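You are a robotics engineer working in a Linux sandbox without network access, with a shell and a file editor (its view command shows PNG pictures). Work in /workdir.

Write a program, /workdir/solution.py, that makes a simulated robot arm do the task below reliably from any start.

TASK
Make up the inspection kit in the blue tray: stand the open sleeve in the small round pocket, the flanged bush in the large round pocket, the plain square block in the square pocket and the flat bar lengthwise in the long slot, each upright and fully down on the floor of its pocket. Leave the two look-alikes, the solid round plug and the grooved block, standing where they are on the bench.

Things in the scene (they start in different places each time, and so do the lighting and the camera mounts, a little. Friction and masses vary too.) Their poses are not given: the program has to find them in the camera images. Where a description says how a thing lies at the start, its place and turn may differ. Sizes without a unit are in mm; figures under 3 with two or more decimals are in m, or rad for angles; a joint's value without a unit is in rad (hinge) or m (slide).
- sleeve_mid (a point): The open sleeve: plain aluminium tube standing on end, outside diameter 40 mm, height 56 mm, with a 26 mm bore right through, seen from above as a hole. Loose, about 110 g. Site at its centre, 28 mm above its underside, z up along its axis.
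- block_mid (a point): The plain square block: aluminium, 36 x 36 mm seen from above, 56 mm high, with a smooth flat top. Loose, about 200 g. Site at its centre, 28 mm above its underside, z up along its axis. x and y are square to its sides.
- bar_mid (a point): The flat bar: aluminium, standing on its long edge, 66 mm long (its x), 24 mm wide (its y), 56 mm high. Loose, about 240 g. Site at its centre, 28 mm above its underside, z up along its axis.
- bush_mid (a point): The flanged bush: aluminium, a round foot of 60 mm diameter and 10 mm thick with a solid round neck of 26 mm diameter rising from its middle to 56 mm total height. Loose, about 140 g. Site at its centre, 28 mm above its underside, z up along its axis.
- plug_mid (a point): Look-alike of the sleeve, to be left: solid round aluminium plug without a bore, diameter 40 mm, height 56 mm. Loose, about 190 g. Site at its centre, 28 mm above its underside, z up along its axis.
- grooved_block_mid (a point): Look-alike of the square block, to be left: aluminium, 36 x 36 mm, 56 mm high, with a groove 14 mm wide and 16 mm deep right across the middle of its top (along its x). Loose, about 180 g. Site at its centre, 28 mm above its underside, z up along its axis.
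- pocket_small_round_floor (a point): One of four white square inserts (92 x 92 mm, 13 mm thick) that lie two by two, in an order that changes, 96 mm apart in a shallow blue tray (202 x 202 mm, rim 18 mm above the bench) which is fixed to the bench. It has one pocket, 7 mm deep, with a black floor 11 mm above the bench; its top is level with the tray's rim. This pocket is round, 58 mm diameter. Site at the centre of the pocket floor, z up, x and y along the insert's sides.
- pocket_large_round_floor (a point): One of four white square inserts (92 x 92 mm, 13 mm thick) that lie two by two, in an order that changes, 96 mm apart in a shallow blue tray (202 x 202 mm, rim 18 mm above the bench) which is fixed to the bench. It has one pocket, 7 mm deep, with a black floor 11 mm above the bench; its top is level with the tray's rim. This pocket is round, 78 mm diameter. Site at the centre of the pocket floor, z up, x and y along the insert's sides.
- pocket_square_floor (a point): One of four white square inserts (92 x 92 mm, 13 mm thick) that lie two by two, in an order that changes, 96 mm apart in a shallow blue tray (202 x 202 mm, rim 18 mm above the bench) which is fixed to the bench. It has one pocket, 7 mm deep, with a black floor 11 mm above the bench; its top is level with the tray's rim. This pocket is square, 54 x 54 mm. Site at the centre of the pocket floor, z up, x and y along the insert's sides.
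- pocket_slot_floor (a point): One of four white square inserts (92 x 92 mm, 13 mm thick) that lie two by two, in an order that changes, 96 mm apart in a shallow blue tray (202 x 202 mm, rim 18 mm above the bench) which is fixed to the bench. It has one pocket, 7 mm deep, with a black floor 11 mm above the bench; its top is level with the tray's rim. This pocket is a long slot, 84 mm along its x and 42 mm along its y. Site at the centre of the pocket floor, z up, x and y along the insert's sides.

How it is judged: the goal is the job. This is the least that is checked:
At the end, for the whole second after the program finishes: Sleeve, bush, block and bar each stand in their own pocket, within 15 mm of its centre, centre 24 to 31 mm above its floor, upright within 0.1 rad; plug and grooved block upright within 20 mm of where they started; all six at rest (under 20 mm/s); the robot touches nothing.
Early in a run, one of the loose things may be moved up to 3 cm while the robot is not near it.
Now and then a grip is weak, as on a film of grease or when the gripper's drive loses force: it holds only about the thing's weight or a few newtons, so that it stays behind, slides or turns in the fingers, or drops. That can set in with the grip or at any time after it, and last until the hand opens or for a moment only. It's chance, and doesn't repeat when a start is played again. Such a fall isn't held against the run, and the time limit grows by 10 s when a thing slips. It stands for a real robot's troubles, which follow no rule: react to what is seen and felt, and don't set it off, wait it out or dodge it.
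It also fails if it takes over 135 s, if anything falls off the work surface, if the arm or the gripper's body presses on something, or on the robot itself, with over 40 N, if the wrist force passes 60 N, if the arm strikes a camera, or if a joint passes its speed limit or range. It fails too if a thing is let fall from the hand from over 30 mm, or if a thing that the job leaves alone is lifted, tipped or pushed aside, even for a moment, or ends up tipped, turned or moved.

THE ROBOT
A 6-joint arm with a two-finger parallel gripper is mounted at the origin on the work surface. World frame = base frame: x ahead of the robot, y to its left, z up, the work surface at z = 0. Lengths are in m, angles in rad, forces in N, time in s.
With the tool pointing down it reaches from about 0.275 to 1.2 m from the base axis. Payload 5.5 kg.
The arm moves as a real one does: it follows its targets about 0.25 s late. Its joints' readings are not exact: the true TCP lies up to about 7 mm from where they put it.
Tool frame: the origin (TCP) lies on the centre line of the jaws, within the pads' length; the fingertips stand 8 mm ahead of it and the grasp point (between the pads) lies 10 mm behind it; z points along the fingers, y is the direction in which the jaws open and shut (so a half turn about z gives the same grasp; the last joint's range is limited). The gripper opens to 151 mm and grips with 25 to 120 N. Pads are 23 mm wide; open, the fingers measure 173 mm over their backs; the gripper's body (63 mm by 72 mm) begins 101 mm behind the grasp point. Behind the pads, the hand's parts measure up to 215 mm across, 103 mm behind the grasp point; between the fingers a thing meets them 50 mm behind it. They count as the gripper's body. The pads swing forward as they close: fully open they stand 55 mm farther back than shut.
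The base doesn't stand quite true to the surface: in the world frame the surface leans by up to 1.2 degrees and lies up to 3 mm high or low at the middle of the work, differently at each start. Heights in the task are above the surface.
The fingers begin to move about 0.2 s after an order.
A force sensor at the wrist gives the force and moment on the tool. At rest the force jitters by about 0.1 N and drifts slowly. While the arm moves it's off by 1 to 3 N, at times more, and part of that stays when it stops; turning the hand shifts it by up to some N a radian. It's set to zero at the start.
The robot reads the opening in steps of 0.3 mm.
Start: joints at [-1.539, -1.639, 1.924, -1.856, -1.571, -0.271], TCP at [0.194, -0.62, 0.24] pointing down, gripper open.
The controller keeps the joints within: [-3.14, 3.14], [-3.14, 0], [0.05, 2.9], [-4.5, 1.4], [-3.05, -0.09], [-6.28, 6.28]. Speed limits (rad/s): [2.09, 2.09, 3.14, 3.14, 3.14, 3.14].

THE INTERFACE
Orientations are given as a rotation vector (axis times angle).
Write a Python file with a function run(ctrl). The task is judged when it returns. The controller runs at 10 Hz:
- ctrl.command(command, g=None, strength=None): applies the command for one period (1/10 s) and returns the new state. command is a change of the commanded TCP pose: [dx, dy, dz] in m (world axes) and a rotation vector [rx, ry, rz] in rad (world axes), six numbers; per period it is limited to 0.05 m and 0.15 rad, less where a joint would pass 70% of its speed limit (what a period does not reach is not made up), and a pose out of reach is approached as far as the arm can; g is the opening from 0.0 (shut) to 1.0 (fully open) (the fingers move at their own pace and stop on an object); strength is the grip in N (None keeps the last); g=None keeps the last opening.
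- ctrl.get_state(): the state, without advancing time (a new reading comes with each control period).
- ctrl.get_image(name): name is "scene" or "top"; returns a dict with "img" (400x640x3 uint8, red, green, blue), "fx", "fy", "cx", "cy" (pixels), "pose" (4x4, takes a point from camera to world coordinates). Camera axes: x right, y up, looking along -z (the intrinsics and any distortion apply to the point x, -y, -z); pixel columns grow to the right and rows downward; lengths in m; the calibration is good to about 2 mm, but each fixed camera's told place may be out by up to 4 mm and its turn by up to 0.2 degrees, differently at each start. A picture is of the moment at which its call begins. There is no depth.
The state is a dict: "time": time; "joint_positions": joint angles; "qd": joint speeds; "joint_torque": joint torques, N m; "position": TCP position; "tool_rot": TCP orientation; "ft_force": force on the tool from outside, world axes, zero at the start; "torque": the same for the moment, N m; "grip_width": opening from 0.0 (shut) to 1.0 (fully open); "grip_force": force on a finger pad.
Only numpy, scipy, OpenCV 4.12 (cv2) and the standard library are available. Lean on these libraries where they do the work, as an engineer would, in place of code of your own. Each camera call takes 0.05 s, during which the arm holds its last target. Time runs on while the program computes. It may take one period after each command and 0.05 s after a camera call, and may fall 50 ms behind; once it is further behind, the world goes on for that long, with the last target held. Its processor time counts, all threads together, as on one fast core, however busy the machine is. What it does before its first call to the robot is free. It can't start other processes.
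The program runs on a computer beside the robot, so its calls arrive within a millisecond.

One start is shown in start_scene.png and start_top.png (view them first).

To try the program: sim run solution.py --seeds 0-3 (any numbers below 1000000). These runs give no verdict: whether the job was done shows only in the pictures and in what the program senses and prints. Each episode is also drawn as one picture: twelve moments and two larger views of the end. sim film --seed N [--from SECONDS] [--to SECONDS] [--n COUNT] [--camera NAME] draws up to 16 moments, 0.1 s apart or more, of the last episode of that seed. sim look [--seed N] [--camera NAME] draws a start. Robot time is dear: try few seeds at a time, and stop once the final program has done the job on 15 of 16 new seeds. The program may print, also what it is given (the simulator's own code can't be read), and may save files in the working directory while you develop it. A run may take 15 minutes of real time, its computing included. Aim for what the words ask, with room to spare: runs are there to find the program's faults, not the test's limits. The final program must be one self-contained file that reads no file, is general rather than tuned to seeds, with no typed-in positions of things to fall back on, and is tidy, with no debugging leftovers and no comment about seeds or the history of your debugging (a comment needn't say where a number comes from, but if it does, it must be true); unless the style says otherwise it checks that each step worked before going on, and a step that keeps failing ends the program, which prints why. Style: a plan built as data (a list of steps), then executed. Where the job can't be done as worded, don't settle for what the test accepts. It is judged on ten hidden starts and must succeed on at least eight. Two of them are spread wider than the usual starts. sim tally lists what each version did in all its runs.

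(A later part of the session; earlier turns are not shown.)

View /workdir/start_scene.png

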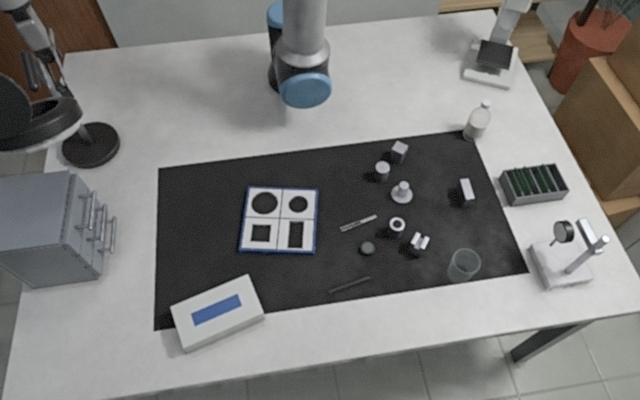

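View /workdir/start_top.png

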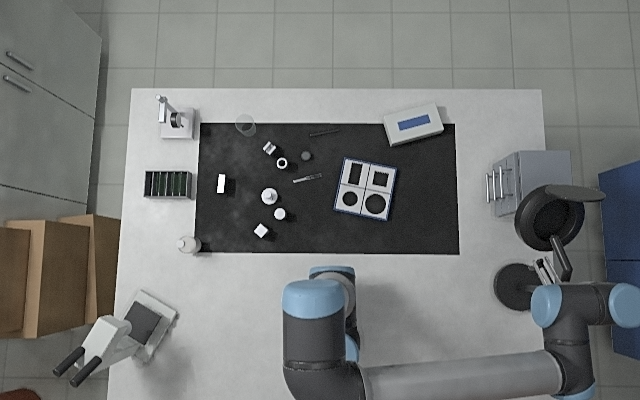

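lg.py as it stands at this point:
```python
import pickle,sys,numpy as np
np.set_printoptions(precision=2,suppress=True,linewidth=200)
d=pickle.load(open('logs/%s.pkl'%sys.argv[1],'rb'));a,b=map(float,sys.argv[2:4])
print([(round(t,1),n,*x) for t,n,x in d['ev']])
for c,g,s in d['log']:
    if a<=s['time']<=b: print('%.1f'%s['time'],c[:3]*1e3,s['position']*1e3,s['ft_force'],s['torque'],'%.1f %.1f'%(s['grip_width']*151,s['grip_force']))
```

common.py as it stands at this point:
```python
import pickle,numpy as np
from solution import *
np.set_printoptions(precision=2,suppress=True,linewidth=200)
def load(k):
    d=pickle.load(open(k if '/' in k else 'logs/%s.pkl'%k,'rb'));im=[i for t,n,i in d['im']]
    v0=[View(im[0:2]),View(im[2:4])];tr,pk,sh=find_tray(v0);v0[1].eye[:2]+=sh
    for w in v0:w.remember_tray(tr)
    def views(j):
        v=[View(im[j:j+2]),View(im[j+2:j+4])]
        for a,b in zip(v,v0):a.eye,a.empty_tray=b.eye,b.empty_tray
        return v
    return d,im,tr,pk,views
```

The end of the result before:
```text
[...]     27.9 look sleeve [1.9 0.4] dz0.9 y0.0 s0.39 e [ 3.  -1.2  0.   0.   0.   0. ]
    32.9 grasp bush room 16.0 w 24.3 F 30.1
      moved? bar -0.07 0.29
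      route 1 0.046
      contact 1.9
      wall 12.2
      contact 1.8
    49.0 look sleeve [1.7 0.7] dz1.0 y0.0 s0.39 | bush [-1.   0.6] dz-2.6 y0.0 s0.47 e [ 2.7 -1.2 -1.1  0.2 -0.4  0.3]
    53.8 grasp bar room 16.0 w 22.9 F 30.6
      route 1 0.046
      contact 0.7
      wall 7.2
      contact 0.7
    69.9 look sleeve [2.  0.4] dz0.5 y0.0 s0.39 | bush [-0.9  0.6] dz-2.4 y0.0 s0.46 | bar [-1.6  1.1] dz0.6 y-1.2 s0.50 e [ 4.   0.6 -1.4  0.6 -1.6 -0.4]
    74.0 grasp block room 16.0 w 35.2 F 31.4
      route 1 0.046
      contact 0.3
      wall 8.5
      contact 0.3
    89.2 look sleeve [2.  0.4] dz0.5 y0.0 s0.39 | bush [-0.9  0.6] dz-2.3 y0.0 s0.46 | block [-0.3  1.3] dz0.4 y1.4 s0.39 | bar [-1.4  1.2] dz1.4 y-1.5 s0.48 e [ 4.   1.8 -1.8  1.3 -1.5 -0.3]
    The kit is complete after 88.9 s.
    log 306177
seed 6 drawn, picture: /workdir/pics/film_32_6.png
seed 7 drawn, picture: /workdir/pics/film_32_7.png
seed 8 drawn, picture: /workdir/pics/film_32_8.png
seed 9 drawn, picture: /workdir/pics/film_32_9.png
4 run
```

```bash
cd /workdir; cat solution.py devtail.py > inj1.py; cat >> inj1.py <<'E'
_c=Job.carry
def carry(self,name):
    _c(self,name)
    d={'sleeve':(.009,.009),'bar':(.003,-.0125)}.get(name)
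    if d and name not in seen_:
        seen_.add(name); self.arm.move(self.arm.target[:2]+d,self.arm.target[2],.05); self.arm.settle()
seen_=set()
Job.carry=carry
E
cat solution.py devtail.py > inj2.py; cat >> inj2.py <<'E'
CARRY_HEIGHT=.026
_cmd=Proxy.command
n_=[0,0]
def command(s,cmd,g=None,strength=None):
    if s.ev and s.ev[-1][1]=='carry':
        k=sum(e[1]=='carry' for e in s.ev); t=s.c.get_state()['time']-s.ev[-1][0]
        if k==1 and 2.0<t<2.25 or k==3 and 1.5<t<1.75: g=.4
    return _cmd(s,cmd,g,strength)
Proxy.command=command
E
sim run inj1.py --seeds 10 & sim run inj2.py --seeds 11; wait
```

```text
seed 10: ran (111.52 s, 2.22 s of it while the program computed)
  peaks (forces smoothed over 0.04 s; joint_speed as a share of its limit): {'wrist_N': 14.95, 'joint_speed': 0.45}
  printed:
    2.5 survey shift [-4.7 -3.2] slope [-0.4  0.6] scores [0.8, 0.6, 0.72, 0.8, 0.8, 0.58]
      moved? bush 0.07 0.37
    7.3 grasp bar room 16.0 w 65.4 F 34.0
      moved? bush 0.07 0.35
      moved? sleeve 0.0 0.17
      route 1 0.046
      contact 2.6
      wall 5.6
      contact 2.6
    24.2 look bar [-1.8 -7.8] dz0.7 y1.4 s0.46 e [-2.3 -1.6  0.   0.   0.   0. ]
    28.9 grasp block room 16.0 w 35.2 F 31.8
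      route 1 0.046
      contact 2.5
      wall 12.3
      contact 2.5
    45.3 look block [-0.1 -0.7] dz-1.9 y0.9 s0.53 | bar [-2.  -7.9] dz-2.6 y0.7 s0.49 e [-1.  -1.1 -2.6 -0.4 -2.6 -0.2]
    49.6 grasp sleeve room 16.0 w 38.8 F 30.5
      route 1 0.046
      contact 9.6
      wall None
      contact 9.5
      contact 2.6
      wall 4.7
      contact 2.7
    72.2 look sleeve [ 8.1 -5.7] dz-1.6 y0.0 s0.41 | block [-0.2 -0.5] dz-1.6 y0.6 s0.53 | bar [-1.8 -7.8] dz-1.9 y0.3 s0.49 e [-0.6  0.6 -2.6  0.2 -2.7 -0.6]
    77.6 grasp bush room 16.0 w 24.6 F 30.8
      route 1 0.046
    78.2 s, carry bush: the grip has weakened to 16 N
      contact 6.8
    87.4 look sleeve [ 8.  -5.4] dz-1.3 y0.0 s0.42 | block [-0.2 -0.6] dz-1.3 y1.0 s0.53 | bar [-2.6 -8. ] dz-3.4 y0.4 s0.50 e [-0.7  0.6 -2.4 -0.1 -2.9 -0.8]
    92.9 grasp bush room 16.0 w 24.6 F 30.8
      route 1 0.046
      contact 2.0
      wall 9.3
      contact 1.9
    110.2 look sleeve [ 8.5 -5.1] dz-0.4 y0.0 s0.42 | bush [0. 1.] dz-1.7 y0.0 s0.61 | block [-0.2 -0.7] dz-2.0 y1.3 s0.52 | bar [-1.9 -7.8] dz-2.0 y0.5 s0.50 e [-0.7  0.6 -2.4 -0.1 -2.9 -0.8]
    The kit is complete after 109.9 s.
    log 334078
seed 10 drawn, picture: /workdir/pics/film_33_10.png
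1 run
seed 11: ran (111.25 s, 3.65 s of it while the program computed)
  peaks (forces smoothed over 0.04 s; joint_speed as a share of its limit): {'wrist_N': 22.91, 'joint_speed': 0.43}
  printed:
    2.5 survey shift [-2.5  1.5] slope [ 0.5 -0.5] scores [0.72, 0.64, 0.78, 0.69, 0.78, 0.74]
      moved? sleeve -0.07 0.77
    7.5 grasp block room 16.0 w 34.9 F 31.7
      moved? plug 0.12 0.28
      moved? sleeve -0.08 0.82
      route 2 0.026
    10.2 s, carry block: the hand bumped into something
    13.7 look  e [-1.2  0.7  0.   0.   0.   0. ]
    18.3 grasp block room 16.0 w 34.9 F 31.7
      route 1 0.026
      contact -0.1
      wall 11.1
      contact -0.0
    29.8 look block [-0.3  0.5] dz-2.6 y1.6 s0.52 e [-1.2  0.7  0.   0.   0.   0. ]
    34.9 grasp bush room 16.0 w 24.3 F 30.4
      route 2 0.026
    37.2 s, carry bush: the part slipped out of the fingers
    40.8 look block [-0.2  0.5] dz-1.6 y0.3 s0.51 e [-1.8  0.5 -0.3 -0.8  0.4 -0.3]
      moved? bar -0.07 0.17
    45.8 grasp bush room 16.0 w 24.3 F 29.8
      moved? bar -0.16 0.25
      route 2 0.026
    46.0 s, carry bush: the grip has weakened to 5 N
    52.1 look block [-0.1  0.5] dz-2.0 y0.8 s0.53 e [-1.8  0.5 -0.3 -0.8  0.4 -0.3]
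    57.0 grasp bush room 16.0 w 24.3 F 30.3
      moved? bar -0.1 0.21
      route 2 0.026
      contact -0.4
      wall 13.7
      contact -0.3
    70.8 look bush [0.4 1.9] dz-1.3 y-0.0 s0.58 | block [-0.5  0.4] dz-2.8 y0.6 s0.52 e [-1.8  0.5 -0.3 -0.8  0.4 -0.3]
    75.9 grasp sleeve room 16.0 w 38.8 F 30.9
      route 1 0.026
      contact -0.7
      wall 8.3
      contact -0.6
    88.9 look sleeve [2.3 1.9] dz-0.3 y-0.0 s0.43 | bush [0.4 2. ] dz-1.3 y-0.0 s0.58 | block [-0.1  0.4] dz-2.2 y0.6 s0.52 e [-3.6  1.  -2.2 -0.8  0.  -0.7]
    93.7 grasp bar room 16.0 w 22.9 F 30.8
      route 4 0.026
      contact -0.9
      wall 9.2
      contact -0.9
    109.9 look sleeve [2.1 2. ] dz-0.5 y-0.0 s0.43 | bush [0.3 2. ] dz-1.1 y-0.0 s0.57 | block [-0.1  0.5] dz-1.8 y0.8 s0.52 | bar [0.1 0.4] dz-0.2 y0.6 s0.61 e [-4.5  0.4 -3.   0.8 -0.2  0.9]
    The kit is complete after 109.6 s.
    log 269741
seed 11 drawn, picture: /workdir/pics/film_34_11.png
1 run
```

```bash
cd /workdir; python3 lg.py 269741 9.2 10.4 | tail -n +2; cat > tm.py <<'E'
from common import *
import glob,solution as S
S.WORK_AREA=(0.22,0.92,-0.62,0.62)
orig=S.linear_sum_assignment;T=[]
def lsa(t,maximize): T.append(t); return orig(t,maximize=maximize)
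S.linear_sum_assignment=lsa
for f in sorted(glob.glob('data/s*.pkl')+glob.glob('logs/*.pkl')):
    d=pickle.load(open(f,'rb'))
    v=[View([x[-1] for x in d['im'] if x[-2]==c][:2]) for c in ('top','scene')]
    tr,pk,sh=find_tray(v);v[1].eye[:2]+=sh;P=find_parts(v,tr);t=T[-1]
    def marg(t):
        rr,cc=orig(t,maximize=True);o=[]
        for r in rr:
            t2=t.copy();t2[r,cc[r]]=-9;o.append(t[rr,cc].sum()-t2[orig(t2,maximize=True)].sum())
        return np.array(o)
    print(f,np.array([p.score for p in P.values()]),marg(t),'tray',marg(T[-2]).min().round(1),tr.xy)
E
python3 tm.py; sim film --seed 11 --from 9.2 --to 11 --n 8 --camera scene
```

View /workdir/pics/film_34_11.png

```text
9.2 [0. 0. 0.] [617.08  91.62  61.84] [ 0.73 -1.3  -0.61] [-0.07 -0.07  0.  ] 34.9 31.0
9.3 [-1.65 -3.88  0.02] [618.46  89.46  61.88] [ 0.27  0.35 -1.37] [ 0.02 -0.07 -0.01] 34.9 31.0
9.4 [-3.29 -7.77  0.04] [618.57  87.08  61.9 ] [ 0.55  1.05 -1.61] [ 0.09 -0.07  0.01] 34.9 31.0
9.5 [ -4.94 -11.65   0.06] [617.31  82.78  61.93] [ 1.24  0.59 -2.54] [ 0.13 -0.08  0.  ] 34.9 31.0
9.6 [ -6.58 -15.53   0.08] [614.55  75.56  61.97] [ 0.32  1.36 -1.32] [ 0.15 -0.09  0.  ] 34.9 31.0
9.7 [ -6.58 -15.53   0.08] [610.34  65.03  62.06] [ 0.77 -0.39 -2.33] [ 0.11 -0.06  0.01] 34.9 31.0
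9.8 [ -6.58 -15.53   0.08] [605.17  52.02  62.25] [-0.29 -1.16  0.19] [ 0.06 -0.05 -0.  ] 49.4 0.0
9.9 [ -6.58 -15.53   0.08] [599.29  37.75  62.38] [-0.64 -0.94  0.51] [ 0.05 -0.04 -0.  ] 60.3 0.0
10.0 [ -6.58 -15.53   0.08] [593.04  22.78  62.47] [ 0.61  1.32 -0.19] [ 0.02 -0.03  0.  ] 60.3 0.0
10.1 [ -6.58 -15.53   0.08] [586.64   7.55  62.57] [-0.13 11.02 13.03] [3.72 0.6  0.09] 46.1 7.3
10.2 [16.03 36.4   4.92] [582.65  -6.21  64.31] [ 0.22  0.94 23.94] [ 1.53 -0.22  0.03] 30.2 12.1
10.3 [ 0.   0.  -0.6] [582.73  -6.33  65.87] [ 1.23 -5.45 12.91] [-1.72 -0.13 -0.03] 14.2 5.9
10.4 [0. 0. 0.] [584.12  -1.08  66.42] [ 0.12 -0.95  4.72] [-0.28  0.06 -0.  ] 0.3 2.3
data/s0.pkl [0.81 0.65 0.8  0.84 0.81 0.75] [0.81 0.65 0.8  0.36 0.81 0.39] tray 25.4 [ 0.46 -0.16]
data/s1.pkl [0.64 0.64 0.79 0.77 0.79 0.63] [0.64 0.64 0.79 0.3  0.79 0.15] tray 20.4 [ 0.57 -0.13]
data/s14.pkl [0.75 0.66 0.77 0.68 0.75 0.64] [0.75 0.66 0.77 0.68 0.75 0.23] tray 22.3 [ 0.53 -0.13]
data/s18.pkl [0.79 0.63 0.76 0.54 0.81 0.64] [0.79 0.63 0.76 0.03 0.81 0.25] tray 22.1 [ 0.62 -0.22]
data/s2.pkl [0.56 0.61 0.81 0.79 0.81 0.74] [0.56 0.61 0.81 0.34 0.81 0.74] tray 21.9 [ 0.48 -0.32]
data/s20.pkl [0.77 0.64 0.78 0.83 0.8  0.71] [0.77 0.64 0.31 0.83 0.8  0.71] tray 18.4 [ 0.59 -0.25]
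data/s28.pkl [0.82 0.67 0.78 0.61 0.77 0.74] [0.82 0.67 0.31 0.11 0.6  0.74] tray 21.4 [ 0.48 -0.07]
data/s29.pkl [0.84 0.61 0.74 0.76 0.79 0.77] [0.84 0.61 0.36 0.76 0.7  0.33] tray 22.7 [ 0.51 -0.19]
data/s34.pkl [0.74 0.66 0.8  0.8  0.81 0.73] [0.74 0.66 0.8  0.8  0.81 0.73] tray 18.4 [ 0.55 -0.13]
data/s35.pkl [0.71 0.69 0.82 0.82 0.83 0.78] [0.71 0.69 0.82 0.39 0.83 0.78] tray 19.6 [ 0.48 -0.22]
data/s39.pkl [0.81 0.52 0.76 0.78 0.81 0.66] [0.81 0.52 0.76 0.78 0.81 0.66] tray 25.3 [ 0.56 -0.26]
data/s4.pkl [0.82 0.66 0.6  0.73 0.79 0.72] [0.82 0.66 0.6  0.73 0.79 0.21] tray 23.7 [ 0.51 -0.29]
data/s46.pkl [0.77 0.65 0.82 0.61 0.83 0.78] [0.77 0.65 0.82 0.18 0.83 0.78] tray 22.6 [ 0.56 -0.22]
data/s48.pkl [0.78 0.62 0.76 0.8  0.8  0.6 ] [0.78 0.62 0.36 0.32 0.8  0.19] tray 22.4 [ 0.47 -0.12]
data/s58.pkl [0.79 0.65 0.79 0.77 0.81 0.65] [0.79 0.65 0.79 0.77 0.81 0.65] tray 17.2 [ 0.49 -0.07]
data/s6.pkl [0.82 0.66 0.81 0.82 0.8  0.76] [0.82 0.66 0.81 0.82 0.8  0.76] tray 21.9 [ 0.45 -0.19]
data/s61.pkl [0.78 0.65 0.81 0.72 0.82 0.68] [0.78 0.65 0.81 0.19 0.82 0.21] tray 24.0 [ 0.48 -0.18]
data/s62.pkl [0.82 0.6  0.8  0.81 0.76 0.74] [0.82 0.6  0.8  0.43 0.76 0.29] tray 20.7 [ 0.5  -0.15]
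logs/257594.pkl [0.84 0.66 0.85 0.81 0.78 0.67] [0.84 0.66 0.85 0.81 0.78 0.34] tray 26.7 [ 0.56 -0.18]
logs/265629.pkl [0.79 0.65 0.77 0.78 0.77 0.66] [0.79 0.65 0.77 0.29 0.77 0.25] tray 28.0 [ 0.48 -0.2 ]
logs/269741.pkl [0.72 0.64 0.78 0.69 0.78 0.74] [0.72 0.64 0.78 0.69 0.78 0.74] tray 25.1 [ 0.56 -0.17]
logs/279520.pkl [0.5  0.58 0.79 0.75 0.78 0.7 ] [0.5  0.58 0.79 0.31 0.76 0.7 ] tray 24.7 [ 0.48 -0.32]
logs/285228.pkl [0.78 0.67 0.79 0.8  0.82 0.83] [0.78 0.67 0.79 0.34 0.82 0.42] tray 23.9 [ 0.49 -0.07]
logs/291302.pkl [0.81 0.64 0.8  0.84 0.81 0.75] [0.81 0.64 0.8  0.36 0.81 0.36] tray 25.8 [ 0.46 -0.16]
logs/295963.pkl [0.79 0.67 0.58 0.75 0.81 0.71] [0.79 0.67 0.58 0.75 0.81 0.28] tray 23.0 [ 0.51 -0.29]
logs/303267.pkl [0.64 0.64 0.78 0.77 0.78 0.63] [0.64 0.64 0.78 0.3  0.78 0.22] tray 19.3 [ 0.57 -0.13]
logs/306177.pkl [0.76 0.6  0.77 0.78 0.78 0.72] [0.76 0.6  0.32 0.29 0.78 0.34] tray 24.9 [ 0.63 -0.13]
logs/318191.pkl [0.58 0.63 0.71 0.8  0.79 0.62] [0.58 0.63 0.71 0.43 0.79 0.17] tray 22.9 [ 0.51 -0.09]
logs/334078.pkl [0.8  0.6  0.72 0.8  0.8  0.58] [0.8  0.6  0.72 0.33 0.8  0.28] tray 19.0 [ 0.57 -0.26]
logs/336281.pkl [0.74 0.67 0.82 0.81 0.8  0.75] [0.74 0.67 0.82 0.81 0.8  0.75] tray 23.6 [ 0.45 -0.19]
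picture: /workdir/pics/part_1_11.png
```

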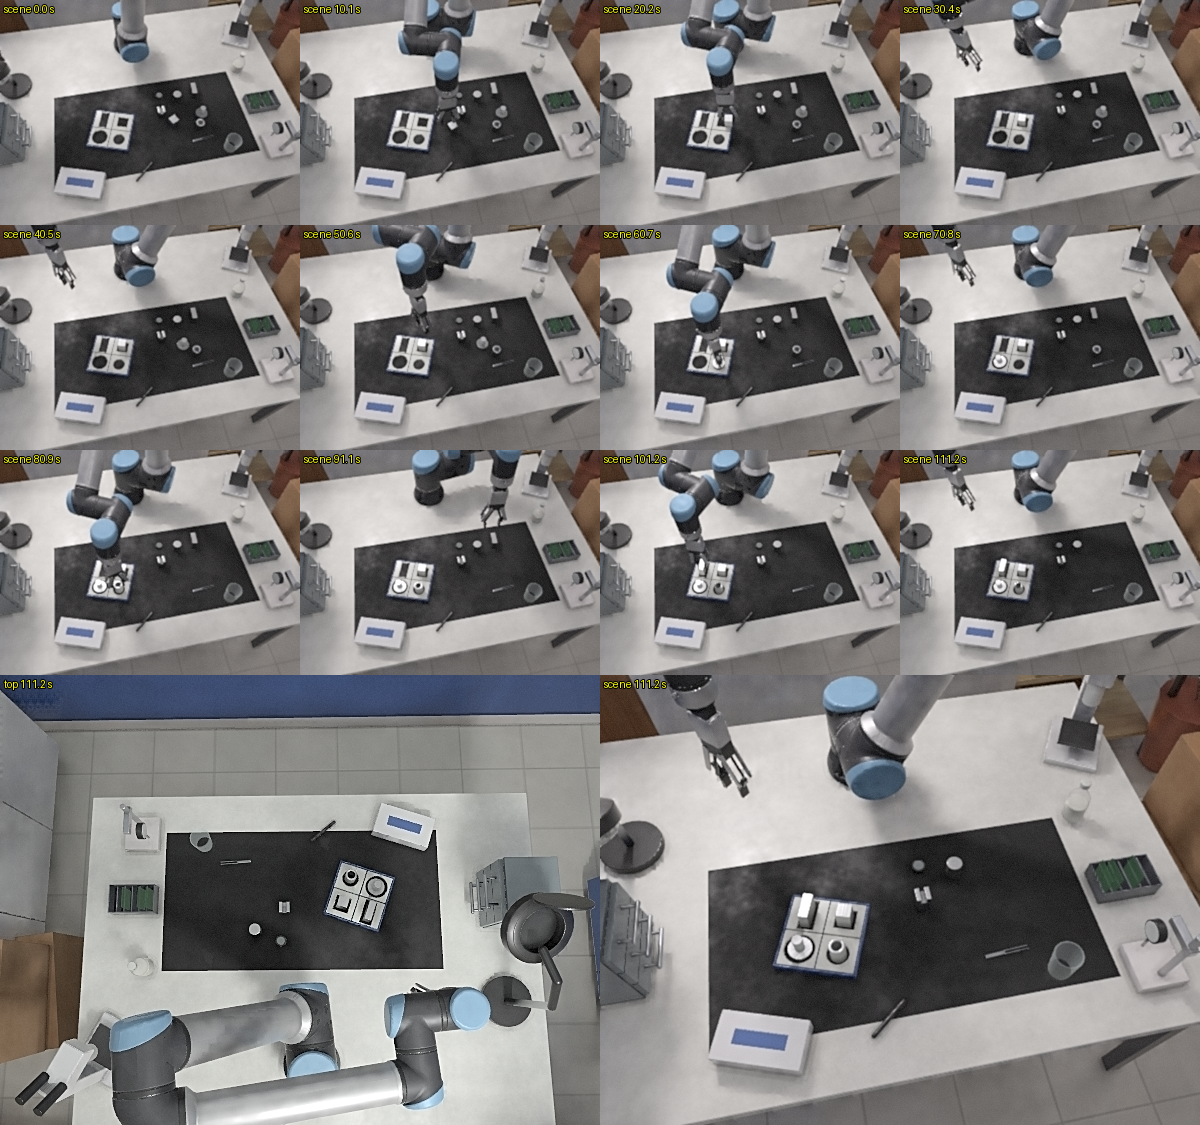

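```bash
cd /workdir; cat > tb.py <<'E'
from common import *
import glob,solution as S
S.WORK_AREA=(0.22,0.92,-0.62,0.62)
tiles=[]
for f in 'data/s18.pkl data/s28.pkl data/s46.pkl data/s61.pkl data/s1.pkl logs/265629.pkl'.split():
    d=pickle.load(open(f,'rb'))
    v=[View([x[-1] for x in d['im'] if x[-2]==c][:2]) for c in ('top','scene')]
    tr,pk,sh=find_tray(v);v[1].eye[:2]+=sh
    maps=EdgeMaps(v,S.WORK_AREA,.0025,0.);row=[]
    for g in candidates(maps,SHAPES['bar'],off_tray(tr,maps.grid.points())>.01,3):
        p=measure(v,SHAPES['bar'],g,0.);print(f,p)
        for w in v:
            G=Grid(around(p.xy,.07),.0006);im=np.clip(w.plane(w.rgb,G,.056+p.base),0,255).astype('uint8')[:230,:230].copy()
            for q in placed(OBLONG,p.xy,p.yaw): cv2.circle(im,np.rint((q[:2]-G.origin)/G.step).astype(int)[::-1].tolist(),1,(255,0,0),-1)
            row.append(im)
    tiles.append(np.hstack(row+[row[0]*0]*(6-len(row))))
cv2.imwrite('z.png',np.vstack(tiles)[...,::-1])
E
python3 tb.py
```

View /workdir/z.png

```text
data/s18.pkl Sighting(xy=array([0.33, 0.39]), yaw=np.float64(0.08011830157793366), base=np.float64(-0.005326105454972186), score=np.float64(0.5359916253039223))
data/s18.pkl Sighting(xy=array([0.55, 0.56]), yaw=np.float64(-1.2898542333025787e-05), base=np.float64(-0.006078188412690752), score=np.float64(0.5078751273886437))
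data/s18.pkl Sighting(xy=array([ 0.53, -0.58]), yaw=np.float64(-0.015553386217209848), base=np.float64(0.016871653151540336), score=np.float64(0.377037839345893))
data/s28.pkl Sighting(xy=array([0.5 , 0.48]), yaw=np.float64(1.5436050838998447), base=np.float64(-0.0024888673598834716), score=np.float64(0.6097363083405697))
data/s28.pkl Sighting(xy=array([ 0.79, -0.16]), yaw=np.float64(-0.02641891950647665), base=np.float64(0.003417222420220275), score=np.float64(0.4970216286337051))
data/s28.pkl Sighting(xy=array([ 0.81, -0.41]), yaw=np.float64(1.5717439386023644), base=np.float64(-0.011685222023220785), score=np.float64(0.43960563038043293))
data/s46.pkl Sighting(xy=array([0.32, 0.35]), yaw=np.float64(0.0951626438659402), base=np.float64(-0.007560767678378579), score=np.float64(0.6138205950234604))
data/s46.pkl Sighting(xy=array([0.56, 0.59]), yaw=np.float64(0.026782261387918317), base=np.float64(0.004901312702788474), score=np.float64(0.4330100470481594))
data/s46.pkl Sighting(xy=array([0.55, 0.58]), yaw=np.float64(0.004927800919246804), base=np.float64(-0.016676619115192592), score=np.float64(0.4049363431461855))
data/s61.pkl Sighting(xy=array([0.42, 0.47]), yaw=np.float64(0.6996222734131639), base=np.float64(0.0028568275041266715), score=np.float64(0.7190726168362271))
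data/s61.pkl Sighting(xy=array([ 0.54, -0.57]), yaw=np.float64(-0.00969536210481722), base=np.float64(0.0011368629594352443), score=np.float64(0.5274882570566243))
data/s61.pkl Sighting(xy=array([ 0.56, -0.57]), yaw=np.float64(-0.009147846081456797), base=np.float64(0.005522474542849766), score=np.float64(0.5054429507864507))
data/s1.pkl Sighting(xy=array([0.58, 0.19]), yaw=np.float64(2.9125033258195994), base=np.float64(-9.150057324048004e-05), score=np.float64(0.7730828677861378))
data/s1.pkl Sighting(xy=array([0.55, 0.58]), yaw=np.float64(0.0031544996621801135), base=np.float64(-0.0008784144897793401), score=np.float64(0.47612376858292993))
data/s1.pkl Sighting(xy=array([0.56, 0.58]), yaw=np.float64(0.01663326631486262), base=np.float64(0.003242601481970385), score=np.float64(0.3966727493070236))
logs/265629.pkl Sighting(xy=array([0.71, 0.1 ]), yaw=np.float64(1.373465135290884), base=np.float64(0.006475903672928469), score=np.float64(0.7758574002434344))
logs/265629.pkl Sighting(xy=array([0.57, 0.57]), yaw=np.float64(0.0047674330911502), base=np.float64(0.004806377081637435), score=np.float64(0.48713257506263263))
```

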